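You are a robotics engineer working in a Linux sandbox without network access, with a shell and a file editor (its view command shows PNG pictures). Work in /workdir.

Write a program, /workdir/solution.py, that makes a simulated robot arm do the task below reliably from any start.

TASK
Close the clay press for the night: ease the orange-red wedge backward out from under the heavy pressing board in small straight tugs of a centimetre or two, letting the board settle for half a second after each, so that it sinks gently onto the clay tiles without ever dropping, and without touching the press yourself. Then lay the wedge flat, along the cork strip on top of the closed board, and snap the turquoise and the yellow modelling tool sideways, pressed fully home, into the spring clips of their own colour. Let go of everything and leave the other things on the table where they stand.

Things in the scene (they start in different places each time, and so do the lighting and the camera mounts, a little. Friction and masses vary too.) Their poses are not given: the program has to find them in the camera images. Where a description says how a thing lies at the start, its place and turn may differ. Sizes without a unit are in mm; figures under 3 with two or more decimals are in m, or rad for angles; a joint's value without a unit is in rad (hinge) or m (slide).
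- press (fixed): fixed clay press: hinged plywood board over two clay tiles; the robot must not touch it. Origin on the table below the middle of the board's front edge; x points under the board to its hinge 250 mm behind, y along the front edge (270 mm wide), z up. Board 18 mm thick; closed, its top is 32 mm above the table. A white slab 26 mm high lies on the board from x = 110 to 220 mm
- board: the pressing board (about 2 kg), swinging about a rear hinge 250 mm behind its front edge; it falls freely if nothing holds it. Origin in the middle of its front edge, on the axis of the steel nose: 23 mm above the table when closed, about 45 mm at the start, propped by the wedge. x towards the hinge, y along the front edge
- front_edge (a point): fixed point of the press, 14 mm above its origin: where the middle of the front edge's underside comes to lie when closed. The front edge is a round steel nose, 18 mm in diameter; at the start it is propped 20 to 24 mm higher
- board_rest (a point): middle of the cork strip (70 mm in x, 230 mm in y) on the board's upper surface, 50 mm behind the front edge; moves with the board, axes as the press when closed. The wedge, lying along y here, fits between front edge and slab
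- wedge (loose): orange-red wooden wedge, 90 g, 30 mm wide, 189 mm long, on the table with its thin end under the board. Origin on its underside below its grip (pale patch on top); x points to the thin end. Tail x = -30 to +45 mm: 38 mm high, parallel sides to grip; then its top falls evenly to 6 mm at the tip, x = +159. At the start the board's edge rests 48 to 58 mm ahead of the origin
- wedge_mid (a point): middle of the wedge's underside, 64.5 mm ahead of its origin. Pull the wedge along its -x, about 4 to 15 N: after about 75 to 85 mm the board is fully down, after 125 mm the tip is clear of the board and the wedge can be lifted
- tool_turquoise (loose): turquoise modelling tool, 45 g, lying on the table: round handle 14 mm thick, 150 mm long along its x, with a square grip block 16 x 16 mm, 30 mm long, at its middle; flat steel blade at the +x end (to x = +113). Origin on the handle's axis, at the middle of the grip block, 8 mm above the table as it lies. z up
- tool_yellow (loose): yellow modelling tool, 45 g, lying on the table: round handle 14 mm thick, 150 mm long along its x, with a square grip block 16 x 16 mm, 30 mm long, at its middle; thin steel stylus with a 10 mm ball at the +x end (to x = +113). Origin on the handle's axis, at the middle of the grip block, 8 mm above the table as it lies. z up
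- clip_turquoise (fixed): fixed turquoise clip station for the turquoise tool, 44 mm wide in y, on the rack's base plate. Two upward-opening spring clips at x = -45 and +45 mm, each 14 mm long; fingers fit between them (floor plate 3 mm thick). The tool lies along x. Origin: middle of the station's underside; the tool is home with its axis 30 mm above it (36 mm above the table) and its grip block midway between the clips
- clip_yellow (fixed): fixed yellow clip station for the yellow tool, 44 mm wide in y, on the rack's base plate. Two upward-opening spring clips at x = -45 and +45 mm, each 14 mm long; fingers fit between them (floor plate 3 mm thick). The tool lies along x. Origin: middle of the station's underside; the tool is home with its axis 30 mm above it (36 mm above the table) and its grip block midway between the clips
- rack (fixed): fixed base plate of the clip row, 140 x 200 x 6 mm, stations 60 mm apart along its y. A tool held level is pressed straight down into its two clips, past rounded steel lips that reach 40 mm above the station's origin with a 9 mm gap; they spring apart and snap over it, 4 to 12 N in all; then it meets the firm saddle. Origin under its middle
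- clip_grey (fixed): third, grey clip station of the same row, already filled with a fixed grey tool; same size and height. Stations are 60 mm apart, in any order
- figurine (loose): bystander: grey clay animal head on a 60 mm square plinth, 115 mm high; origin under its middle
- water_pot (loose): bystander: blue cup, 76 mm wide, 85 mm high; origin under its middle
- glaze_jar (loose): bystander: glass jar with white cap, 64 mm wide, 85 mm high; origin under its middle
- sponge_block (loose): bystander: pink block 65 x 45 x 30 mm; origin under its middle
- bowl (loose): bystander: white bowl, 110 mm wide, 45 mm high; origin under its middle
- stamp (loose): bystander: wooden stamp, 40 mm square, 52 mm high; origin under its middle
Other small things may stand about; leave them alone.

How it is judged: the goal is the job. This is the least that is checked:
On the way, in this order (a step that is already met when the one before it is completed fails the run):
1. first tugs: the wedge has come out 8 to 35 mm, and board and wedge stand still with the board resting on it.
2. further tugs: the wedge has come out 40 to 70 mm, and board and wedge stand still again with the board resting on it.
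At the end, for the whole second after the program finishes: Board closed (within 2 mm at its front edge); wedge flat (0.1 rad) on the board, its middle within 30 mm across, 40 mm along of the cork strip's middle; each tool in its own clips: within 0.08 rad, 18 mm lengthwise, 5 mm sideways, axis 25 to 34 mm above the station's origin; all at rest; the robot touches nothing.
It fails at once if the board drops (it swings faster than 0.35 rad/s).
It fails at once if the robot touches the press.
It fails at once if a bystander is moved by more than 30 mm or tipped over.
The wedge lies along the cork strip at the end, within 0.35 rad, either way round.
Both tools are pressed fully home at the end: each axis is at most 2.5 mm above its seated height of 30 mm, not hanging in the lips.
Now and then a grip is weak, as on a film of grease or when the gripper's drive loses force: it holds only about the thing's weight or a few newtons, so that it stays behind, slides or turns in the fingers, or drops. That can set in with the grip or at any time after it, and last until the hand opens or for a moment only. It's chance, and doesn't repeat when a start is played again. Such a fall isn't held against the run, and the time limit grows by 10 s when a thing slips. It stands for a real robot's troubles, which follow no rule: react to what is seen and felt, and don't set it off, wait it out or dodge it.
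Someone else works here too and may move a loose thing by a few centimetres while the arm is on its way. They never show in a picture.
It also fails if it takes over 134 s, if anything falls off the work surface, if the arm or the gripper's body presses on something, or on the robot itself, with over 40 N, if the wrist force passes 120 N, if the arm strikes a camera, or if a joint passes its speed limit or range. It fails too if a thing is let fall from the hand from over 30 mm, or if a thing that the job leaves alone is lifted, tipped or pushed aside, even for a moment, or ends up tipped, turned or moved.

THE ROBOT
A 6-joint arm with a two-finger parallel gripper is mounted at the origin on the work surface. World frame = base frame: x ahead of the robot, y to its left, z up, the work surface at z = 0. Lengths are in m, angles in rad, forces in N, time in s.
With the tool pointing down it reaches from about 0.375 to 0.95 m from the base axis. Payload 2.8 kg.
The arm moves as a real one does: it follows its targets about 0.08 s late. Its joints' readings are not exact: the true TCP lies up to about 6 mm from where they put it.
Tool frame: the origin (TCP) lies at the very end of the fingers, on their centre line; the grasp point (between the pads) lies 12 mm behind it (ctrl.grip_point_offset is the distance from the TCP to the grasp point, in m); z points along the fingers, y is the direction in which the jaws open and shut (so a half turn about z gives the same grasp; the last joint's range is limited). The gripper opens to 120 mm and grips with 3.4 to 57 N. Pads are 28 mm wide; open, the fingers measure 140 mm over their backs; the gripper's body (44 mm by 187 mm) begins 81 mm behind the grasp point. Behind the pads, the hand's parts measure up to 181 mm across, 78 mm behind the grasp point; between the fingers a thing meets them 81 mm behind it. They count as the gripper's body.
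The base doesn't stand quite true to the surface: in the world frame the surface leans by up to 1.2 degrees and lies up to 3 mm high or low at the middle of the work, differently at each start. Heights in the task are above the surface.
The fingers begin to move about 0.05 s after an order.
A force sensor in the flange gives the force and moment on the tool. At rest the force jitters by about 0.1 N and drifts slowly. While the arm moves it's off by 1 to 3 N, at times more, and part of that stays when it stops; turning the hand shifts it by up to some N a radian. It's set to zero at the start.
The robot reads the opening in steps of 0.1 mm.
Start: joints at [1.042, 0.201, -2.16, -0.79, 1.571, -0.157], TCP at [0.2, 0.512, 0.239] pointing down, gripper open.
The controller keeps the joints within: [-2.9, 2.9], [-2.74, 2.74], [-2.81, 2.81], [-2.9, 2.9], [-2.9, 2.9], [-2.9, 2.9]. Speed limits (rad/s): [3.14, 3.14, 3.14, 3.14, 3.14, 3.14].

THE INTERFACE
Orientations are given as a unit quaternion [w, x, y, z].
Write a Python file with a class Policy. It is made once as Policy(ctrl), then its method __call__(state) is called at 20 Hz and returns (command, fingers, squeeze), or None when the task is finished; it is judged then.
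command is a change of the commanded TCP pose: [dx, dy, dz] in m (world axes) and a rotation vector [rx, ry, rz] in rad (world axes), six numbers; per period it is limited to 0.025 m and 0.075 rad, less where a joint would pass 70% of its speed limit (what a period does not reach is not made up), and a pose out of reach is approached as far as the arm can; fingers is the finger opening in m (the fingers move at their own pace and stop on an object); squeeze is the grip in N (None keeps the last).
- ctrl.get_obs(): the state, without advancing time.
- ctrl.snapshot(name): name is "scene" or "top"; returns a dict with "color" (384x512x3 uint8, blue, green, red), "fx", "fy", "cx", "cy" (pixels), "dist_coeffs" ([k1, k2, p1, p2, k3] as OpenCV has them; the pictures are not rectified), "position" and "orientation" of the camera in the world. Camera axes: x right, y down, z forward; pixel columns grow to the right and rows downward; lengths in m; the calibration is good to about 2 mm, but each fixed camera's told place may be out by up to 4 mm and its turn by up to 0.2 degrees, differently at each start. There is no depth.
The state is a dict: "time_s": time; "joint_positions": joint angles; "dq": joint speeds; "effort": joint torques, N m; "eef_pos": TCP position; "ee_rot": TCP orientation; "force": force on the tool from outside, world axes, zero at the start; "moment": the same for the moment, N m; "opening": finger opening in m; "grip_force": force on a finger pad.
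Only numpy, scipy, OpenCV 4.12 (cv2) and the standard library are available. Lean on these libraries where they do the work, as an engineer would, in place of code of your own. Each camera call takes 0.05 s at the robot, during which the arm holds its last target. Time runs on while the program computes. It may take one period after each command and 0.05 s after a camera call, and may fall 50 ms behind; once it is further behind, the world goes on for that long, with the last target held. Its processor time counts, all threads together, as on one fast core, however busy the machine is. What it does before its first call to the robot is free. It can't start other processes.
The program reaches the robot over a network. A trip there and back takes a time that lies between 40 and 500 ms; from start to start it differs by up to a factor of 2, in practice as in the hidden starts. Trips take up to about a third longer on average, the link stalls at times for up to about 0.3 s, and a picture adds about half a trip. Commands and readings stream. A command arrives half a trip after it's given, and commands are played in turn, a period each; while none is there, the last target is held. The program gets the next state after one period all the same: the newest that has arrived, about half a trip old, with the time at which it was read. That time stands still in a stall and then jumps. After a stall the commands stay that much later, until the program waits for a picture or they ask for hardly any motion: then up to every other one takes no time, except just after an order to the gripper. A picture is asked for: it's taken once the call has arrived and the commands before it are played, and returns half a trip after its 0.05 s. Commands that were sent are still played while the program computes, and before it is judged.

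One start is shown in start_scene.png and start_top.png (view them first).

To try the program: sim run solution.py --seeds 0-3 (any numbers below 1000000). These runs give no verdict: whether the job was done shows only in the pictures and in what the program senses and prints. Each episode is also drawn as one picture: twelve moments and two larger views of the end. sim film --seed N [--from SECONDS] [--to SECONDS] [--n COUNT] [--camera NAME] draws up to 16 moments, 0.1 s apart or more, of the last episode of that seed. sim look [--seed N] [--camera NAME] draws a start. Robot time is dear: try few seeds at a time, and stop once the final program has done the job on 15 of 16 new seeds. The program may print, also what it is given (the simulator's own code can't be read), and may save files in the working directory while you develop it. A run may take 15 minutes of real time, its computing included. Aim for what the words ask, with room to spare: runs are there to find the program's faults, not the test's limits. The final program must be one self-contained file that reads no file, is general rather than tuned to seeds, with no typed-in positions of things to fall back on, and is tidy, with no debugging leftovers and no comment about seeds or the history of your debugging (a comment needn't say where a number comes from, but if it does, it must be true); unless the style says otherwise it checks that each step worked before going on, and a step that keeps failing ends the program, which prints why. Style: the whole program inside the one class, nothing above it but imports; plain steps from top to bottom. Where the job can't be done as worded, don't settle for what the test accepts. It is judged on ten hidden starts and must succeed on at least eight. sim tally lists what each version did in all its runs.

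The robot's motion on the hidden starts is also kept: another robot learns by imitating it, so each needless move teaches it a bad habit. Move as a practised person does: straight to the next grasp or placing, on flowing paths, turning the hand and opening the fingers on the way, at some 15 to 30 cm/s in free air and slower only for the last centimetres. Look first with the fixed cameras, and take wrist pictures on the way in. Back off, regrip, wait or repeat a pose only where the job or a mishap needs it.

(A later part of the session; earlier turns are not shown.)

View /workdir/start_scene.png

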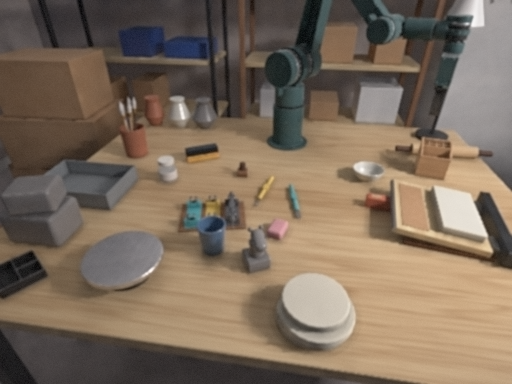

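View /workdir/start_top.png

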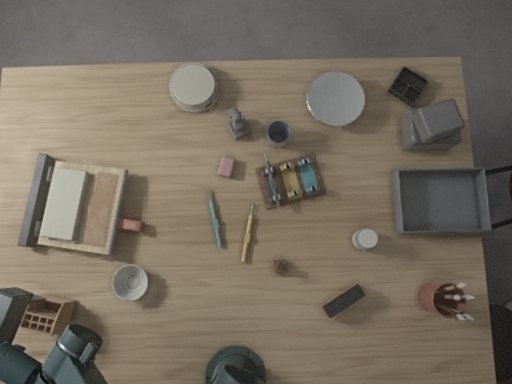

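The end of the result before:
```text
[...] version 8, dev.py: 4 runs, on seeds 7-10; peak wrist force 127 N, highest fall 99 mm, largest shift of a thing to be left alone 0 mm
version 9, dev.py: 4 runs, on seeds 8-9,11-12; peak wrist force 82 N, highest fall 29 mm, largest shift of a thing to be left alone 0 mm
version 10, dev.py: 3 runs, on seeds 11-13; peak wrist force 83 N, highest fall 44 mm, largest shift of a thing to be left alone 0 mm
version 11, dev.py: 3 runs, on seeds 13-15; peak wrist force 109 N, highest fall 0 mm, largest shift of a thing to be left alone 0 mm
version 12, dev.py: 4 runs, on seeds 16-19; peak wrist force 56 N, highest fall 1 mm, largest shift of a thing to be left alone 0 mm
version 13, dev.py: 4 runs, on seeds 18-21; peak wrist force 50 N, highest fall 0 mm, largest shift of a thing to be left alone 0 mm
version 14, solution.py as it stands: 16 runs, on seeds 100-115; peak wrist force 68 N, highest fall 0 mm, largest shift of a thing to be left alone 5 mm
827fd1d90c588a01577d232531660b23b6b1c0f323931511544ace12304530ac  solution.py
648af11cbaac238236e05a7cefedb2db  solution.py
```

```bash
cd /workdir && cat ends.py; ls pics | grep -E "_1[01][0-9]\.png"; sim --help 2>&1 | head -30; sim tally --help 2>&1 | head; python3 -c "
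import cv2;print(cv2.imread('pics/film_64_112.png').shape)"
```

```bash
cd /workdir && sed -n 1,420p solution.py
```

```bash
cd /workdir && sed -n 421,820p solution.py
```

```text
import cv2,glob,sys,os,numpy as np
o=[]
for s in range(int(sys.argv[1]),int(sys.argv[2])+1):
    im=cv2.imread(max(glob.glob(f'pics/film_*_{s}.png'),key=os.path.getmtime))[675:]
    a=cv2.resize(np.vstack([im[140:310,30:500],im[150:320,730:1200]]),None,fx=2,fy=2,interpolation=cv2.INTER_CUBIC); cv2.putText(a,str(s),(5,25),0,.8,(0,255,255),2); o.append(a)
for k in range(0,len(o),4): cv2.imwrite('pics/%s.png'%'ab'[k//4],np.vstack([np.hstack(o[k:k+2]),np.hstack(o[k+2:k+4])]))
film_56_100.png
film_56_101.png
film_56_102.png
film_56_103.png
film_56_104.png
film_56_105.png
film_56_106.png
film_56_107.png
film_64_108.png
film_64_109.png
film_64_110.png
film_64_111.png
film_64_112.png
film_64_113.png
film_64_114.png
film_64_115.png
usage: sim [-h] {run,look,film,tally} ...

positional arguments:
  {run,look,film,tally}

options:
  -h, --help            show this help message and exit
usage: sim tally [-h] [program]

positional arguments:
  program

options:
  -h, --help  show this help message and exit
(1125, 1200, 3)
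```

```text
from itertools import product

import cv2
import numpy as np
from scipy.optimize import least_squares
from scipy.spatial.distance import cdist
from scipy.spatial.transform import Rotation


class Policy:
    """Close the clay press, lay its wedge on the board and snap both tools into their clips.

    Poses are 4x4 matrices in the world as the cameras see it. The hand's pose has its origin at the
    fingertips, y across the jaws and z up towards the wrist. The steps are generators that yield one
    command per period.
    """

    PERIOD = 0.05
    ARM_START = (0.2, 0.512, 0.239)  # the controller's first target; the first readings sag below it
    TRIES = 4
    SQUEEZE = 35.0
    FAST, NEAR, SLOW, CREEP = 0.32, 0.18, 0.05, 0.025  # peak speeds
    HOVER = 0.08  # fingertips above the table while the cameras check a grasp or a placing
    STIFFNESS = 13000.0  # of the arm against the table
    CLIP_BIAS = 0.0025  # by the side force in pressing, the clips are this far left of where they are seen
    LIP_TRAVEL = 0.0135  # from a tool's first touch of the lips to the saddle
    TUG = 0.018
    WEDGE_CLEAR = 0.184  # from the wedge's origin to the front edge once its tip is free
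    WEDGE_MID = 0.0645
    WEDGE_GRIP = (0.0, 0.0, 0.016)  # fingertips in the wedge's frame
    TOOL_GRIP = (0.0, 0.0, -0.003)  # fingertips in the tool's frame
    WEDGE_OPENING, TOOL_OPENING = 0.054, 0.038
    WEDGE_WIDTHS, TOOL_WIDTHS = (0.027, 0.035), (0.013, 0.0235)  # a rolled tool is gripped across its corners

    def __init__(self, ctrl):
        cv2.setNumThreads(1)
        self.ctrl = ctrl
        self.state = None
        self.target = None  # commanded hand pose, in the arm's own readings
        self.fingers = None
        self.hand_offset = np.zeros(3)  # where the cameras see the hand, less where the arm reads it
        self.hand_located = False
        self.offset_at_rack = None
        self.scene_shift = 0.0  # sideways disagreement between the two cameras
        self.plane = np.zeros(3)  # the table's height is plane @ (x, y, 1)
        self.start_views = self.press = self.rack = self.wedge = None
        self.tools, self.homes = {}, {}
        self.wedge_corners = np.vstack([self.box((-30, 45), (-15, 15), (0, 38)),
                                        self.box((159,), (-15, 15), (0, 6))])
        self.tool_corners = self.box((-75, 75), (-6, 6), (-6, 6))
        self.tool_axis = self.box(range(-75, 114, 4), (0,), (0,))
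        self.steps = self.job()

    def __call__(self, state):
        self.state = state
        try:
            return next(self.steps, None)
        except RuntimeError as reason:
            print(f"Stopped: {reason}")
            return None

    # ------------------------------------------------------------------ the job

    def job(self):
        self.target = self.pose(self.ARM_START, self.yaw(self.reading()))
        self.survey()
        colours = sorted(self.tools, key=lambda colour: self.distance(self.tools[colour], self.wedge))
        in_the_way = [colour for colour in colours if self.blocks_wedge(self.tools[colour])]
        for colour in in_the_way:
            print(f"The {colour} tool lies in the wedge's way; stowing it first.")
            yield from self.stow_tool(colour)
        yield from self.draw_wedge()
        if not (yield from self.lay_wedge(self.pose(self.WEDGE_GRIP))):
            yield from self.recover_wedge()
        for colour in colours:
            if colour not in in_the_way:
                yield from self.stow_tool(colour)
        yield from self.withdraw()
        sightings = (self.track(self.picture(name), "red", self.wedge, 0.01) for name in ("scene", "top"))
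        if not any(map(self.on_cork, sightings)):
            yield from self.recover_wedge()
            yield from self.withdraw()
        print("Done: the wedge lies on the cork strip and both tools are pressed home.")

    def survey(self):
        """Find everything before moving."""
        self.start_views = {name: self.picture(name) for name in ("top", "scene")}
        board = self.find_board()
        rack, self.scene_shift, stations = self.find_rack()
        self.plane = self.find_table(board, rack)
        self.press, self.rack = self.level(board, 0), self.level(rack, 0)
        # The middle of the table is really near z = 0, so its seen height is mostly the cameras' error.
        self.hand_offset[2] = 0.7 * (self.press[2, 3] + self.rack[2, 3]) / 2 + 0.002
        self.wedge = self.find_propping_wedge(list(self.start_views.values()))
        self.homes["grey"] = self.rack @ self.pose([0, -sum(stations.values()), 0.036])
        for colour, y in stations.items():
            self.homes[colour] = self.rack @ self.pose([0, y + self.CLIP_BIAS, 0.036])
            bar = next(self.bars(self.start_views["top"], colour, (0.15, 0.014), 0.008, f"{colour} tool"))
            self.tools[colour] = self.fit_lying_tool(self.start_views["top"], colour, bar)

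    def blocks_wedge(self, tool):
        """Whether a tool lies in the lane along which the wedge has to come out."""
        x, y, _ = self.place(np.linalg.inv(self.wedge) @ tool, self.tool_axis).T
        return np.any((x > -self.pull_left() - 0.045) & (np.abs(y) < 0.028))

    # ------------------------------------------------------------------ the wedge

    def draw_wedge(self):
        """Grip the wedge's tail and tug it out, gripping again if it stays behind."""
        self.fingers = self.WEDGE_OPENING
        yield from self.travel(self.above(self.wedge, self.HOVER), 0.115)
        views = yield from self.locate_hand()
        self.wedge = self.find_propping_wedge(views)
        for _ in range(self.TRIES):
            gripped = yield from self.grasp(self.wedge @ self.pose(self.WEDGE_GRIP), self.WEDGE_WIDTHS)
            if gripped and (yield from self.tug_wedge()):
                return
            print("The wedge is not held; gripping it again.")
            yield from self.release(self.WEDGE_OPENING)
        raise RuntimeError("the wedge does not come out from under the board")

    def tug_wedge(self):
        """Equal straight tugs; after each the board settles and a picture shows whether the wedge came along."""
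        count = max(int(np.ceil(self.pull_left() / self.TUG)), 1)
        tug = self.pull_left() / count
        lag = 0.0
        for _ in range(count):
            ease = np.clip((self.state["force"][2] - 2) / self.STIFFNESS, 0, 0.001)  # do not lean on the table
            yield from self.move((self.hand() @ self.pose([-tug, 0, ease]), self.SLOW))
            yield from self.hold(0.4)
            poses = self.variations(self.wedge, x=np.linspace(-tug - lag, 0, 10))
            seen, _ = self.match([self.picture("scene")], "red", poses, [self.press_corners()])
            lag += tug - self.distance(seen, self.wedge)
            self.wedge = seen
            if lag > 0.008 or self.grip_weak():
                return False
        return True

    def pull_left(self):
        return self.WEDGE_CLEAR + (np.linalg.inv(self.press) @ self.wedge)[0, 3]

    def lay_wedge(self, grip):
        """Lay the wedge along the cork strip; `grip` is the hand's pose in its frame. False if it slipped."""
        rests = self.variations(self.press, x=0.05, z=0.032, yaw=(-np.pi / 2, np.pi / 2))
        goal = max(rests @ self.pose([-self.WEDGE_MID, 0, 0]) @ grip, key=lambda hand: hand[:2, 0] @ hand[:2, 3])
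        start = self.hand()
        lifted = self.above(start, max(self.height(start), self.height(goal)) + 0.022)
        yield from self.move((lifted, self.NEAR))

        # A drooping tip would run under the board and lift it.
        poses = self.variations(lifted, pitch=np.arange(0, 0.5, 0.04)) @ np.linalg.inv(grip)
        seen, _ = self.match([self.picture("scene")], "red", poses)
        if self.hand_empty():
            return False
        if self.grip_weak() or self.height(self.tip(seen)) < min(0.034, self.height(self.tip(poses[0])) - 0.015):
            yield from self.set_down(start)
            return False

        yield from self.move((self.above(goal, self.height(lifted)), self.FAST),
                             (self.raised(goal, 0.004), self.NEAR), until=self.hand_empty)
        self.wedge = goal @ np.linalg.inv(grip)
        return not self.hand_empty() and (yield from self.set_down(goal))

    def set_down(self, goal):
        """Lower the wedge until it bears, and let go. Tells whether it was still in the hand."""
        yield from self.move((self.raised(goal, 0.004), self.NEAR))
        yield from self.move((self.raised(goal, -0.0015), 0.01), until=self.pushed_up(4))
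        held = not self.hand_empty()
        yield from self.release(self.WEDGE_OPENING)
        return held

    def recover_wedge(self):
        """Find the wedge after a mishap and, unless it already lies well, lay it again."""
        for _ in range(self.TRIES):
            print("The wedge has slipped; looking for it.")
            seen = self.track(self.picture("scene"), "red", self.wedge, 0.01)
            self.wedge = seen if seen is not None else (yield from self.find_fallen("red"))
            if self.on_cork(self.wedge):
                return
            goal, self.fingers = self.choose_wedge_grip()
            if self.distance(self.hand(), goal) > 0.09:
                yield from self.travel(self.raised(goal, 0.05), 0.13)
            yield from self.release(self.fingers)
            if not (yield from self.grasp(goal, self.WEDGE_WIDTHS, 0.025)):
                yield from self.release(self.choose_wedge_grip()[1])
                continue
            depth, _, height = (np.linalg.inv(self.press) @ self.tip(self.wedge))[:3, 3]
            if depth > -0.015 and height < 0.014:
                yield from self.move((self.pose(-(depth + 0.02) * self.press[:3, 0]) @ self.hand(), self.SLOW))
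            if (yield from self.lay_wedge(np.linalg.inv(self.wedge) @ goal)):
                return
        raise RuntimeError("the wedge could not be laid on the cork strip")

    def choose_wedge_grip(self):
        """A hand pose and opening that keep the fingers off the press, as near the centre of mass as may be."""
        for z, x, opening in product((0.016, 0.030), (0.03, 0.01, -0.015), (self.WEDGE_OPENING, 0.042)):
            goal = self.easier_way_round(self.wedge @ self.pose([x, 0, z]))
            span = opening * 500 + 15
            tips = self.box((-19, 0, 19), (-span, 0, span), (-3,))
            if np.all(self.headroom(self.place(goal, tips)) > 0):
                return goal, opening
        raise RuntimeError("the wedge lies too close to the press to be gripped")

    def on_cork(self, wedge):
        if wedge is None:
            return False
        middle = np.linalg.inv(self.press) @ wedge @ self.pose([self.WEDGE_MID, 0, 0])
        placed = np.all(abs(middle[:3, 3] - [0.05, 0, 0.032]) < [0.02, 0.028, 0.012])
        return placed and abs(middle[0, 0]) < 0.2 and abs(middle[2, 0]) < 0.08

    def tip(self, wedge):
        return wedge @ self.pose([0.159, 0, 0])

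    # ------------------------------------------------------------------ the tools

    def stow_tool(self, colour):
        for attempt in range(self.TRIES):
            if (yield from self.pick_up_tool(colour)) and (yield from self.clip_tool(colour)):
                self.tools[colour], self.offset_at_rack = self.homes[colour], self.hand_offset
                return
            print(f"The {colour} tool is not home; looking for it.")
            yield from self.release(self.choose_tool_grip(colour)[1])
            seen = self.track(self.picture("scene"), colour, self.tools[colour], 0.07) if attempt == 0 else None
            self.tools[colour] = seen if seen is not None else (yield from self.find_fallen(colour))
        raise RuntimeError(f"the {colour} tool could not be brought into its clips")

    def pick_up_tool(self, colour):
        """Go to the tool, look whether it still lies there, and grip its block."""
        goal, self.fingers = self.choose_tool_grip(colour)
        yield from self.travel(self.raised(goal, self.HOVER - 0.005), self.height(goal) + 0.09)
        views = yield from self.locate_hand()
        on_table = self.height(self.tools[colour]) < 0.01
        if on_table and not self.follow_tool(views[0], colour):
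            return False
        goal, self.fingers = self.choose_tool_grip(colour)
        return (yield from self.grasp(goal, self.TOOL_WIDTHS, 0.012 if on_table else 0.035))

    def choose_tool_grip(self, colour):
        """The hand pose for a tool, and an opening that keeps the fingers off the rack and the other tools."""
        goal = self.easier_way_round(self.tools[colour]) @ self.pose(self.TOOL_GRIP)
        others = np.array([self.homes["grey"], *(tool for name, tool in self.tools.items() if name != colour)])
        axes = np.vstack(self.place(others, self.tool_axis))
        for opening in (self.TOOL_OPENING, 0.030):
            span = opening * 500 + 11
            tips = self.place(goal, self.box((-15, 0, 15), (-span, 9 - span, span - 9, span), (2,)))
            if self.headroom(tips).min() > 0 and cdist(tips[:, :2], axes[:, :2]).min() > 0.01:
                return goal, opening
        return goal, 0.025

    def clip_tool(self, colour):
        """Carry the held tool to its clips and press it home."""
        goal = self.easier_way_round(self.homes[colour]) @ self.pose(self.TOOL_GRIP)
        over_lips = self.raised(goal, 0.022)
        if self.offset_at_rack is None:
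            yield from self.travel(self.above(goal, self.HOVER), self.carry_height(goal), until=self.hand_empty)
            if self.hand_empty():
                return False
            yield from self.locate_hand()
            yield from self.move((over_lips, self.NEAR), until=self.hand_empty)
        else:
            self.hand_offset = self.offset_at_rack
            yield from self.travel(over_lips, self.carry_height(goal), until=self.hand_empty)
        if self.hand_empty():
            return False

        stop = yield from self.press_down(goal, 0.018)
        if self.hand_empty() and self.distance(self.hand_now(), goal) > 0.018:
            return False
        yield from self.release(self.TOOL_OPENING)
        if stop is not None:
            return stop < 0.009
        for _ in range(self.TRIES):
            print(f"The {colour} tool slid in the fingers; gripping it again.")
            # At this height the pads reach the block whether it lies on the lips or on the saddle.
            if not (yield from self.grasp(self.raised(goal, 0.003), self.TOOL_WIDTHS)):
                break
            stop = yield from self.press_down(self.raised(goal, -0.011), 0.007)
            yield from self.release(self.TOOL_OPENING)
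            if stop is not None:
                return True
        return False

    def carry_height(self, goal):
        """Carry a tool low, unless its ends would pass something tall: the cup, the jar or the figurine."""
        top = self.start_views["top"]
        reach = self.box((-105, 140), (-30, 30), (0,))
        swept = np.vstack([self.place(self.above(end, self.HOVER), reach) for end in (self.hand(), goal)])
        rack = self.place(self.rack, self.box((-75, 75), (-105, 105), (0, 46)))
        grey = (top["grey"] > 0.2) & ~self.silhouette(top, rack)
        bulky = cv2.morphologyEx(grey.astype(np.uint8), cv2.MORPH_OPEN, np.ones((9, 9), np.uint8))
        return 0.145 if bulky[self.silhouette(top, swept)].any() else self.HOVER

    def press_down(self, goal, speed):
        """Press a tool down, giving way sideways, until something firmer than the lips is felt.

        Returns how far short of the expected saddle that was, or None if the hand went well past it.
        """
        zero = self.state["force"].copy()
        saddle, touched = 0.0, False  # height above the goal at which the saddle is expected
        while (sent := self.height(self.hand()) - self.height(goal)) > -0.007 and not self.hand_empty():
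            reached = self.height(self.hand_now()) - self.height(goal)
            _, sideways, up = (self.state["force"] - zero) @ goal[:3, :3]
            if up > 3.5 and reached < 0.024 and not touched:
                saddle, touched = max(reached - self.LIP_TRAVEL, 0), True
            if up > 18:
                yield from self.move((self.raised(self.hand_now(), -0.001), self.FAST))
                return reached - saddle
            down = np.interp(sent - saddle, (0.0, 0.004), (0.004, speed))
            give = 0.0008 * (sideways - np.clip(sideways, -1.5, 1.5)) if sent > saddle else 0.0
            yield self.command(self.target @ self.pose(np.array([0, give, -down]) * self.PERIOD))
        return None

    # ------------------------------------------------------------------ gripping

    def grasp(self, goal, widths, slow_stretch=0.012):
        """Bring the open fingers to the goal and close them. Tells whether they stop between the widths."""
        legs = [(goal, self.SLOW)]
        away = (np.linalg.inv(goal) @ self.hand())[:3, 3]
        if away[2] > 0.03:
            legs = [(self.raised(goal, slow_stretch), self.NEAR), (goal, self.CREEP)]
            if np.hypot(*away[:2]) > 0.012:
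                legs.insert(0, (self.raised(goal, 0.7 * away[2]), self.NEAR))
        if not (yield from self.move(*legs, until=self.pushed_up(10))):
            yield from self.move((self.raised(self.hand_now(), 0.001), self.FAST))
        yield from self.hold(0.1)
        self.fingers = 0.0
        openings = []
        while len(openings) < 30 and not (len(openings) > 2 and openings[-3] < widths[1]):
            yield self.command(self.target)
            openings.append(self.state["opening"])
        return widths[0] < self.state["opening"] < widths[1]

    def release(self, opening):
        self.fingers = opening
        for _ in range(40):
            yield self.command(self.target)
            if self.state["opening"] > opening - 0.007:
                return
        raise RuntimeError("the fingers do not open")

    def hand_empty(self):
        return self.state["opening"] < 0.01

    def grip_weak(self):
        return self.hand_empty() or self.state["grip_force"] < 0.6 * self.SQUEEZE

    def pushed_up(self, limit):
        """A test for whether the upward force on the hand has grown by this much from now."""
        zero = self.state["force"][2]
        return lambda: self.state["force"][2] - zero > limit

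    # ------------------------------------------------------------------ moving

    def withdraw(self):
        yield from self.move((self.above(self.hand(), 0.1), self.FAST))

    def travel(self, goal, height, until=None):
        """Up to a height above the table, across, and down to the goal, in one flowing path."""
        legs = [(self.above(goal, height), self.FAST), (goal, self.FAST)]
        if self.height(self.hand()) < height:
            legs.insert(0, (self.above(self.hand(), height), self.FAST))
        yield from self.move(*legs, until=until)

    def move(self, *legs, until=None):
        """Run through (pose, peak speed) legs, each starting while the one before it slows down.

        Returns False if `until` came true on the way.
        """
        origin = previous = self.hand()
        plan, end, last = [], 0.0, 0.0
        for pose, speed in legs:
            shift = pose[:3, 3] - previous[:3, 3]
            turn = Rotation.from_matrix(pose[:3, :3] @ previous[:3, :3].T).as_rotvec()
            length = np.linalg.norm(shift)
            duration = max(1.5 * length / speed, np.sqrt(4 * length), np.linalg.norm(turn) / 0.9, self.PERIOD)
            begin = end - 0.5 * min(last, duration)
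            plan.append((begin, duration, shift, turn))
            previous, end, last = pose, begin + duration, duration
        for time in np.arange(self.PERIOD, end + self.PERIOD, self.PERIOD):
            if until and until():
                return False
            pose = self.pose(-self.hand_offset) @ origin
            for begin, duration, shift, turn in plan:
                phase = np.clip((time - begin) / duration, 0, 1)
                share = phase ** 2 * (3 - 2 * phase)
                pose[:3, 3] += share * shift
                pose[:3, :3] = Rotation.from_rotvec(share * turn).as_matrix() @ pose[:3, :3]
            yield self.command(pose)
        return True

    def hold(self, seconds):
        for _ in range(round(seconds / self.PERIOD)):
            yield self.command(self.target)

    def command(self, target):
        turn = Rotation.from_matrix(target[:3, :3] @ self.target[:3, :3].T).as_rotvec()
        change = np.r_[target[:3, 3] - self.target[:3, 3], turn]
        self.target = target
        return change, self.fingers, self.SQUEEZE

    def hand(self):
        """The commanded hand pose, as the cameras would see it."""
        return self.pose(self.hand_offset) @ self.target

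    def hand_now(self):
        """The measured hand pose, as the cameras would see it."""
        return self.pose(self.hand_offset) @ self.reading()

    def reading(self):
        """The hand pose that the arm reads."""
        pose = self.pose(self.state["eef_pos"])
        pose[:3, :3] = Rotation.from_quat(self.state["ee_rot"], scalar_first=True).as_matrix() * [1, -1, -1]
        return pose

    # ------------------------------------------------------------------ finding things

    def find_board(self):
        """The propped board's pose, from its white slab and the cork strip beside it."""
        views = list(self.start_views.values())
        cork = [("cork", self.box((15, 85), (-115, 115), (9, 9.5)))]
```

```text
        for slab in self.bars(self.start_views["top"], "white", (0.22, 0.11), 0.065, "press"):
            slabs = self.variations(slab, z=(-0.008, 0.008), yaw=(-np.pi / 2, np.pi / 2))
            fits = [self.fit(views, cork, guess, 0.01, (0.015, 0.015, 0.1), shift=0.01)
                    for guess in slabs @ self.pose([-0.167, 0, -0.02], pitch=0.088)]
            board, support, _ = max(fits, key=lambda result: result[1])
            if support > 0.25:
                return board

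    def find_rack(self):
        """The rack's pose from the outline of its plate, and where along it the coloured stations are."""
        top = self.start_views["top"]
        bars = {colour: next(self.bars(top, colour, (0.11, 0.044), 0.015, f"{colour} clip station"))
                for colour in ("yellow", "turquoise")}
        yellow = bars["yellow"]
        pitch = 0.06 * round((np.linalg.inv(yellow) @ bars["turquoise"])[1, 3] / 0.06)
        parts = [("dark", self.box((-70, 70), (-100, 100), (0, 6)))]
        parts += [(None, self.box((x - 7, x + 7), (y - 22, y + 22), (6, 28)))
                  for x, y in product((-45, 45), (-60, 0, 60))]
        fits = [self.fit(list(self.start_views.values()), parts, yellow @ self.pose([0, middle, -0.015]),
                         0.01, (0.015, 0.015, 0.1), shift=0.01)
                for middle in ([pitch / 2] if abs(pitch) > 0.1 else [0, pitch])]
        rack, support, shift = max(fits, key=lambda result: result[1])
        if support < 0.3:
            raise RuntimeError("the rack's plate cannot be made out")
        return rack, shift, {colour: 0.06 * round((np.linalg.inv(rack) @ bar)[1, 3] / 0.06)
                             for colour, bar in bars.items()}

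    def find_table(self, board, rack):
        """The table's plane: roughly from press and rack, then from where both cameras agree on its grain."""
        marks = np.vstack([self.place(board, self.box((0,), (-115, 115), (-46,))),
                           self.place(rack, self.box((-70, 70), (0,), (0,)))])
        rough = np.linalg.lstsq(np.c_[marks[:, :2], np.ones(4)], marks[:, 2])[0]
        x, y = np.mgrid[0.3:0.84:0.003, -0.45:0.45:0.003]
        spots = np.dstack([x, y, rough[0] * x + rough[1] * y + rough[2]])
        lifts = np.arange(-0.012, 0.0121, 0.001)

        def grain(view, lift):
            shade = np.log(0.01 - self.sample(view["dark"], self.project(view, spots + [0, 0, lift])))
            return cv2.GaussianBlur(shade, None, 1) - cv2.GaussianBlur(shade, None, 3)

        def patches(image):
            return cv2.resize(image, (10, 6), interpolation=cv2.INTER_AREA)

        agreement = []
        for lift in lifts:
            one, other = (grain(view, lift) for view in self.start_views.values())
            bare = cv2.erode((np.maximum(abs(one), abs(other)) < 0.04).astype(np.uint8), np.ones((9, 9)))
            power = patches(bare * one ** 2) * patches(bare * other ** 2)
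            agreement.append(patches(bare * one * other) / np.sqrt(power + 1e-14) * (patches(1.0 * bare) > 0.3))
        found = patches(spots)
        found[..., 2] += lifts[np.argmax(agreement, 0)]
        x, y, z = np.vstack([marks, found[np.max(agreement, 0) > 0.6]]).T
        return least_squares(lambda plane: plane[0] * x + plane[1] * y + plane[2] - z, rough,
                             loss="cauchy", f_scale=0.001).x

    def find_propping_wedge(self, views):
        """The wedge's pose from its tail, which sticks out from under the front edge."""
        poses = self.variations(self.press, x=np.arange(-0.08, -0.047, 0.004), y=np.arange(-0.12, 0.12, 0.004))
        guess, score = self.match(views, "red", poses, [self.press_corners()])
        if score < 0.03:
            raise RuntimeError("the wedge cannot be seen at the board's front edge")
        return self.fit(views, [("red", self.wedge_corners)], guess, (0.005, 0.005, 0), (0, 0, 0.015),
                        covers=[self.press_corners(), *self.hand_corners()])[0]

    def fit_lying_tool(self, view, colour, guess):
        handle = [(colour, self.tool_corners)]
        return self.fit([view], handle, self.level(guess, 0.008), (0.005, 0.005, 0), (0, 0, 0.1),
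                        covers=self.hand_corners())[0]

    def track(self, view, colour, pose, reach):
        """Where a thing lies now that may have slid this far on its support; None if it is not there."""
        for shifts, turns in ((np.arange(-reach, reach + 0.001, 0.01), np.linspace(-9, 9, 9) * reach),
                              (np.linspace(-0.009, 0.009, 7), np.linspace(-0.12, 0.12, 7)),
                              (np.linspace(-0.003, 0.003, 5), np.linspace(-0.04, 0.04, 5))):
            pose, score = self.match([view], colour, self.variations(pose, x=shifts, y=shifts, yaw=turns))
        return pose if score > (0.5 if colour == "red" else 0.4) else None

    def follow_tool(self, view, colour):
        """Update a lying tool's pose if the scene camera shows that it has been moved. False if it is gone."""
        tool = self.tools[colour]
        sightings = []
        for one in (view, self.start_views["scene"]):
            seen = self.track(one, colour, tool, 0.07)
            sightings.append(None if seen is None else self.fit_lying_tool(one, colour, seen))
        now, at_start = sightings
        if now is None:
            return False
        # This slanted view is the less exact one, so it only counts if it also differs from its first picture.
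        if all(np.abs(self.place(now - known, self.tool_corners)).max() > 0.006
               for known in (tool, at_start) if known is not None):
            print(f"The {colour} tool has been moved.")
            self.tools[colour] = now
        return True

    def find_fallen(self, colour):
        """Swing the arm out of the top camera's view and find a thing that may lie tilted on another."""
        bearing = np.arctan2(self.target[1, 3], self.target[0, 3])
        bearing += -0.7 if colour == "red" else 0.7
        aside = self.pose([0.55 * np.cos(bearing), 0.55 * np.sin(bearing), 0], self.yaw(self.target))
        yield from self.travel(self.level(aside, 0.14), 0.14)
        views = [self.picture("top"), self.picture("scene")]
        if colour == "red":
            bar = next(self.bars(views[0], colour, (0.18, 0.03), 0.008, "wedge"))
            origin, underside = self.pose([-self.WEDGE_MID, 0, -0.016]), self.box(range(-30, 160, 9), (0,), (0,))
        else:
            bar = next(self.bars(views[0], colour, (0.15, 0.014), 0.008, f"{colour} tool"))
            origin, underside = self.pose(), self.box(range(-75, 76, 10), (0,), (-7,))

        def best(middles):
            poses = middles @ origin
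            gap = self.headroom(self.place(poses, underside)).min(1)
            resting = (gap > -0.005) & (gap < (0.006 if colour == "red" else 0.025))
            return self.match(views, colour, poses[resting])[0]

        ray = views[0]["position"] - bar[:3, 3]
        poses = [self.variations(self.pose(ray * lift / ray[2]) @ bar, x=(-0.012, 0, 0.012), yaw=(0, np.pi),
                                 pitch=np.linspace(-0.45, 0.45, 7)) for lift in np.arange(-0.01, 0.07, 0.008)]
        pose = best(np.vstack(poses))
        for step in (0.006, 0.006, 0.004, 0.004, 0.002, 0.002, 0.001):
            shifts = np.array([0, -step, step])
            pose = best(self.variations(pose @ np.linalg.inv(origin), shifts, shifts, shifts, 14 * shifts, 14 * shifts))
        supports = -self.headroom(self.place(self.level(pose, 0), underside))
        return self.level(pose, supports.max()) if np.ptp(supports) < 0.002 else pose

    def locate_hand(self):
        """Measure the arm's error at this place by finding the hand in a picture; returns the views.

        Only a hand that is side-on to the scene camera shows its height. Until it has once been seen
        like that, it takes both cameras and a wider search.
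        """
        yield from self.hold(0.1)
        views = [self.picture("scene")]
        side_on = abs(self.target[0, 0]) > 0.7
        guesses, slide = [self.hand_now()], 0.002
        if not self.hand_located:
            views.append(self.picture("top"))
            around = (-0.005, 0.005)
            guesses, slide = self.variations(self.hand_now(), around, around, around if side_on else 0), 0.01
        parts = [("dark", corners) for corners in self.hand_shape()]
        fits = [self.fit(views, parts, guess, (slide, slide, slide * side_on), 0) for guess in guesses]
        seen, support, _ = max(fits, key=lambda result: result[1])
        if support > 0.15:
            self.hand_offset = seen[:3, 3] - self.state["eef_pos"]
            self.hand_located |= side_on
        return views

    def hand_shape(self):
        """Corners of the two fingers and of the gripper's body, in the hand's frame."""
        half = self.state["opening"] * 500
        finger = np.vstack([self.box((-13, 13), (half, half + 9), (2,)),
                            self.box((-14, 14), (half + 5, half + 11), (99,))])
        return [finger, finger * [1, -1, 1], self.box((-22, 22), (-92.5, 92.5), (99, 181))]

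    def hand_corners(self):
        return [self.place(self.hand_now(), corners) for corners in self.hand_shape()]

    def press_corners(self):
        return self.place(self.press, self.box((-12, 250), (-135, 135), (0, 54)))

    # ------------------------------------------------------------------ reading pictures

    def picture(self, name):
        """Take a picture and split it into colour maps, with the bare table as the neutral colour."""
        view = dict(self.ctrl.snapshot(name), name=name)
        self.state = self.ctrl.get_obs()
        view["axes"] = Rotation.from_quat(view["orientation"], scalar_first=True).as_matrix()
        # The cameras blur colour more than brightness; evening that out removes false fringes.
        luma, *chroma = cv2.split(cv2.cvtColor(view["color"].astype(np.float32), cv2.COLOR_BGR2YCrCb))
        image = cv2.cvtColor(cv2.merge([cv2.GaussianBlur(luma, None, 1.0), *chroma]), cv2.COLOR_YCrCb2BGR)
        table = np.stack(np.mgrid[0.35:0.8:0.01, -0.4:0.4:0.01, 0:1], -1)[:, :, 0]
        wood = np.median(self.sample(image, self.project(view, table)), axis=(0, 1))
        b, g, r = (channel / level for channel, level in zip(cv2.split(image), wood))
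        view["light"] = np.maximum(g, 0.4)
        view["dark"] = -0.4 * luma / wood[1]
        view["grey"] = (b - r) / view["light"]
        view["cork"] = 1.5 * (r - g) / view["light"]
        view["white"] = np.minimum(2 * (view["grey"] - 0.1), 0.5 * (g - 0.65))
        view["red"] = np.maximum(r - g - 0.5 * np.maximum(b - g, 0), 0)
        view["yellow"] = np.maximum(g - b - 0.7 * np.maximum(r - g, 0), 0)
        view["turquoise"] = np.maximum(g - r - 0.7 * np.maximum(b - g, 0), 0)
        return view

    @staticmethod
    def tint(view, colour):
        """How surely each pixel has this colour, from 0 to 1."""
        floor = 0.08 if colour == "red" else 0.04
        return np.clip((view[colour] / view["light"] - floor) / 0.12, 0, 1)

    def presence(self, view, colour):
        """The tint, less a tool's own station once that is known: on it, the tool shows as a new bright streak."""
        tint = self.tint(view, colour)
        if colour not in self.homes:
            return tint
        before = self.start_views[view["name"]]
        station = self.place(self.homes[colour], self.box((-66, 66), (-30, 30), (-34, -5)))
        gain = np.log((view["dark"] - 0.05) / (before["dark"] - 0.05))
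        streak = np.clip((cv2.GaussianBlur(gain, None, 0.7) - cv2.GaussianBlur(gain, None, 5)) / 0.08, 0, 1)
        return tint * (1 - self.silhouette(view, station) * np.minimum(2 * self.tint(before, colour), 1) * (1 - streak))

    def bars(self, view, colour, size, height, label):
        """Rough poses of bars of this colour, length and width within reach, the clearest first."""
        cell, half = 0.005, 150
        middle = np.array([0.55, 0, height])
        rows, columns = np.mgrid[-half:half + 1, -half:half + 1] * cell
        spots = middle + np.dstack([columns, rows, 0 * rows])
        plan = self.sample(self.presence(view, colour), self.project(view, spots))
        plan[(np.abs(columns) > 0.3) | (np.abs(rows) > 0.68)] = 0
        length, width = (2 * int(side / cell / 2) + 1 for side in size)
        for _ in range(self.TRIES):
            found = []
            for yaw in np.arange(-np.pi / 2, np.pi / 2, 0.1):
                turned = cv2.warpAffine(plan, cv2.getRotationMatrix2D((half, half), np.degrees(yaw), 1), plan.shape)
                lines = cv2.blur(turned, (length, 1))
                flanks = np.maximum(np.roll(lines, width // 2 + 3, 0), np.roll(lines, -(width // 2 + 3), 0))
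                _, score, _, spot = cv2.minMaxLoc(cv2.blur(cv2.blur(lines, (1, width)) - flanks, (5, 1)))
                x, y = (np.array(spot) - half) * cell
                found.append((self.pose(middle, yaw) @ self.pose([x, y, 0]), score))
            pose, score = max(found, key=lambda pair: pair[1])
            if score < 0.15:
                break
            yield pose
            plan[np.linalg.norm(spots - pose[:3, 3], axis=2) < size[0] / 2] = 0
        raise RuntimeError(f"the {label} cannot be seen")

    def match(self, views, colour, poses, covers=()):
        """The pose in which the wedge (red) or a tool best covers its colour, and its score (1 at best).

        Pixels where it could be hidden, by the hand, the covers or anything grey, count neither way.
        """
        shape = self.wedge_corners if colour == "red" else self.tool_corners
        corners = self.place(poses, shape)
        scores, areas = np.zeros((2, len(poses)))
        for view in views:
            in_sight = cv2.dilate(view["grey"], np.ones((7, 7))) < 0.15
            evidence = self.presence(view, colour) - 0.4 * (1 - self.tint(view, colour)) * in_sight
            for cover in [*covers, *self.hand_corners()]:
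                evidence[self.silhouette(view, cover)] = 0
            evidence = cv2.resize(evidence, None, fx=3, fy=3)
            pixels = np.clip(np.round(3 * self.project(view, corners) + 1), 0, np.array(evidence.shape[::-1]) - 1)
            for index, hull in enumerate(map(cv2.convexHull, pixels.astype(np.int32))):
                x, y, width, height = cv2.boundingRect(hull)
                inside = cv2.fillConvexPoly(np.zeros((height, width), np.uint8), hull - (x, y), 1)
                area = cv2.countNonZero(inside)
                scores[index] += area * cv2.mean(evidence[y:y + height, x:x + width], inside)[0]
                areas[index] += area
        best = scores.argmax()
        return poses[best], scores[best] / areas[best]

    def fit(self, views, parts, guess, slide, turn, shift=0.0, covers=()):
        """Pull the outline of convex (colour, corners) parts onto the colour edges in the views.

        `slide`, `turn` (per world axis) and `shift` (of the scene camera) say how far each may be out.
        Returns the pose, the share of the outline that lies on an edge, and the shift.
        """
        steps = np.arange(-4, 4.01, 0.25)
        spread = np.r_[np.ones(3) * slide, np.ones(3) * turn, shift]
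        pose, change = guess.copy(), np.zeros(7)
        for tolerance in (2.0, 2.0, 1.0, 0.6, 0.4, 0.4):
            rows, gaps, weights = [np.zeros((0, 7))], [[]], [[]]
            for view in views:
                is_scene = view["name"] == "scene"
                shifted = self.pose([0, change[6] * is_scene, 0]) @ pose
                solids = [(colour, self.place(shifted, corners)) for colour, corners in parts]
                for colour, points, normals in self.outline(view, solids + [(None, cover) for cover in covers]):
                    pixels = self.project(view, points)
                    across = pixels[:, None] + normals[:, None] * steps[:, None]
                    profile = self.sample(view[colour], across, cv2.INTER_CUBIC)
                    fall = profile[:, :-6] - profile[:, 6:]
                    gap = steps[3:-3][fall.argmax(1)]
                    nudged = self.project(view, points[:, None] + 1e-4 * np.eye(3)) - pixels[:, None]
                    slope = np.einsum("nij,nj->ni", nudged, normals) / 1e-4
                    rows.append(np.c_[slope, np.cross(points - pose[:3, 3], slope), slope[:, 1] * is_scene])
                    gaps.append(gap)
                    weights.append(np.clip(fall.max(1) / 0.02 - 0.7, 0, 1) / (1 + (gap / tolerance) ** 2))
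            rows, gaps, weights = np.vstack(rows), np.concatenate(gaps), np.concatenate(weights)
            scaled = rows * spread
            change = spread * np.linalg.solve(scaled.T * weights @ scaled + np.eye(7),
                                              scaled.T * weights @ (gaps + rows @ change))
            pose[:3, 3] = guess[:3, 3] + change[:3]
            pose[:3, :3] = Rotation.from_rotvec(change[3:6]).as_matrix() @ guess[:3, :3]
        return pose, weights.sum() / max(len(weights), 30), change[6]

    def outline(self, view, solids):
        """For each coloured solid, points on its visible outline and their outward directions.

        A solid is hidden by those listed after it, and merges with others of its colour.
        """
        hulls = []
        for colour, corners in solids:
            pixels = self.project(view, corners)
            order = cv2.convexHull(pixels.astype(np.float32), returnPoints=False).ravel()
            edges = np.roll(pixels[order], -1, 0) - pixels[order]
            lengths = np.linalg.norm(edges, axis=1)
            normals = edges[:, ::-1] * [1, -1] / lengths[:, None]
            hulls.append((colour, corners[order], lengths, normals, (normals * pixels[order]).sum(1)))
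        for index, (colour, corners, lengths, normals, _) in enumerate(hulls):
            if colour is None:
                continue
            ends = np.cumsum(lengths)
            along = np.arange(0.5, ends[-1], 1.0)
            edge = np.searchsorted(ends, along)
            rest = ((ends[edge] - along) / lengths[edge])[:, None]
            points = corners[edge] * rest + np.roll(corners, -1, 0)[edge] * (1 - rest)
            outside = self.project(view, points) + normals[edge]
            free = np.ones(len(points), bool)
            for *_, sides, limits in [hull for hull in hulls[:index] if hull[0] == colour] + hulls[index + 1:]:
                free &= (outside @ sides.T - limits).max(1) > 0.5
            if free.any():
                yield colour, points[free], normals[edge][free]

    def silhouette(self, view, corners):
        hull = cv2.convexHull(np.round(self.project(view, corners)).astype(np.int32))
        return cv2.fillConvexPoly(np.zeros(view["light"].shape, np.uint8), hull, 1).astype(bool)

    def project(self, view, points):
        """Pixel positions of an array of world points."""
        shift = self.scene_shift if view["name"] == "scene" else 0.0
        rays = (points - view["position"] + [0, shift, 0]) @ view["axes"]
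        x, y = rays[..., 0] / rays[..., 2], rays[..., 1] / rays[..., 2]
        bulge = 1 + view["dist_coeffs"][0] * (x * x + y * y)
        return np.stack([x * bulge * view["fx"] + view["cx"], y * bulge * view["fy"] + view["cy"]], -1)

    @staticmethod
    def sample(image, pixels, method=cv2.INTER_LINEAR):
        return cv2.remap(image, pixels.astype(np.float32), None, method, borderMode=cv2.BORDER_REPLICATE)

    # ------------------------------------------------------------------ geometry

    def height(self, pose):
        return pose[2, 3] - self.plane @ [pose[0, 3], pose[1, 3], 1]

    def headroom(self, points):
        """How far points are above whatever is under them: table, closed board, slab, rack or clip post."""
        x, y, z = self.place(np.linalg.inv(self.press), points).T
        board = (abs(x - 0.12) < 0.13) & (abs(y) < 0.135)
        slab = (abs(x - 0.165) < 0.055) & (abs(y) < 0.11)
        x, y, _ = self.place(np.linalg.inv(self.rack), points).T
        plate = (abs(x) < 0.07) & (abs(y) < 0.1)
        post = plate & (abs(abs(x) - 0.045) < 0.007) & (abs((y + 0.03) % 0.06 - 0.03) < 0.022)
        return (z - np.select([slab, board, post, plate], [0.058, 0.032, 0.028, 0.006])).T

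    def above(self, pose, height):
        """The pose moved straight up or down to this height above the table."""
        return self.pose([0, 0, height - self.height(pose)]) @ pose

    def raised(self, pose, distance):
        return pose @ self.pose([0, 0, distance])

    def level(self, pose, height):
        """The pose set parallel to the table, at this height above it."""
        flat = self.pose(pose[:3, 3], self.yaw(pose))
        flat[:3, :3] = Rotation.from_rotvec([self.plane[1], -self.plane[0], 0]).as_matrix() @ flat[:3, :3]
        return self.above(flat, height)

    def easier_way_round(self, pose):
        """The pose or its half turn, whichever points away from the robot and so keeps the wrist mid-range."""
        return pose if pose[:2, 0] @ pose[:2, 3] > 0 else pose @ self.pose(yaw=np.pi)

    @staticmethod
    def variations(pose, x=0, y=0, z=0, yaw=0, pitch=0):
        """The pose with every combination of these changes, made in its own frame."""
        changes = np.stack(np.meshgrid(x, y, z, yaw, pitch), -1).reshape(-1, 5)
        moves = np.tile(np.eye(4), (len(changes), 1, 1))
        moves[:, :3, 3] = changes[:, :3]
        moves[:, :3, :3] = Rotation.from_euler("ZY", changes[:, 3:]).as_matrix()
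        return pose @ moves

    @staticmethod
    def pose(position=(0, 0, 0), yaw=0.0, pitch=0.0):
        pose = np.eye(4)
        pose[:3, :3] = Rotation.from_euler("ZY", [yaw, pitch]).as_matrix()
        pose[:3, 3] = position
        return pose

    @staticmethod
    def place(pose, points):
        """Points given in a pose's frame, or in each of a stack of poses, as world points."""
        return points @ pose[..., :3, :3].mT + pose[..., None, :3, 3]

    @staticmethod
    def yaw(pose):
        return np.arctan2(pose[1, 0], pose[0, 0])

    @staticmethod
    def distance(one, other):
        return np.linalg.norm(one[:3, 3] - other[:3, 3])

    @staticmethod
    def box(x, y, z):
        """Every combination of these coordinates, given in mm, as points in m."""
        return np.array(list(product(x, y, z))) / 1000
```

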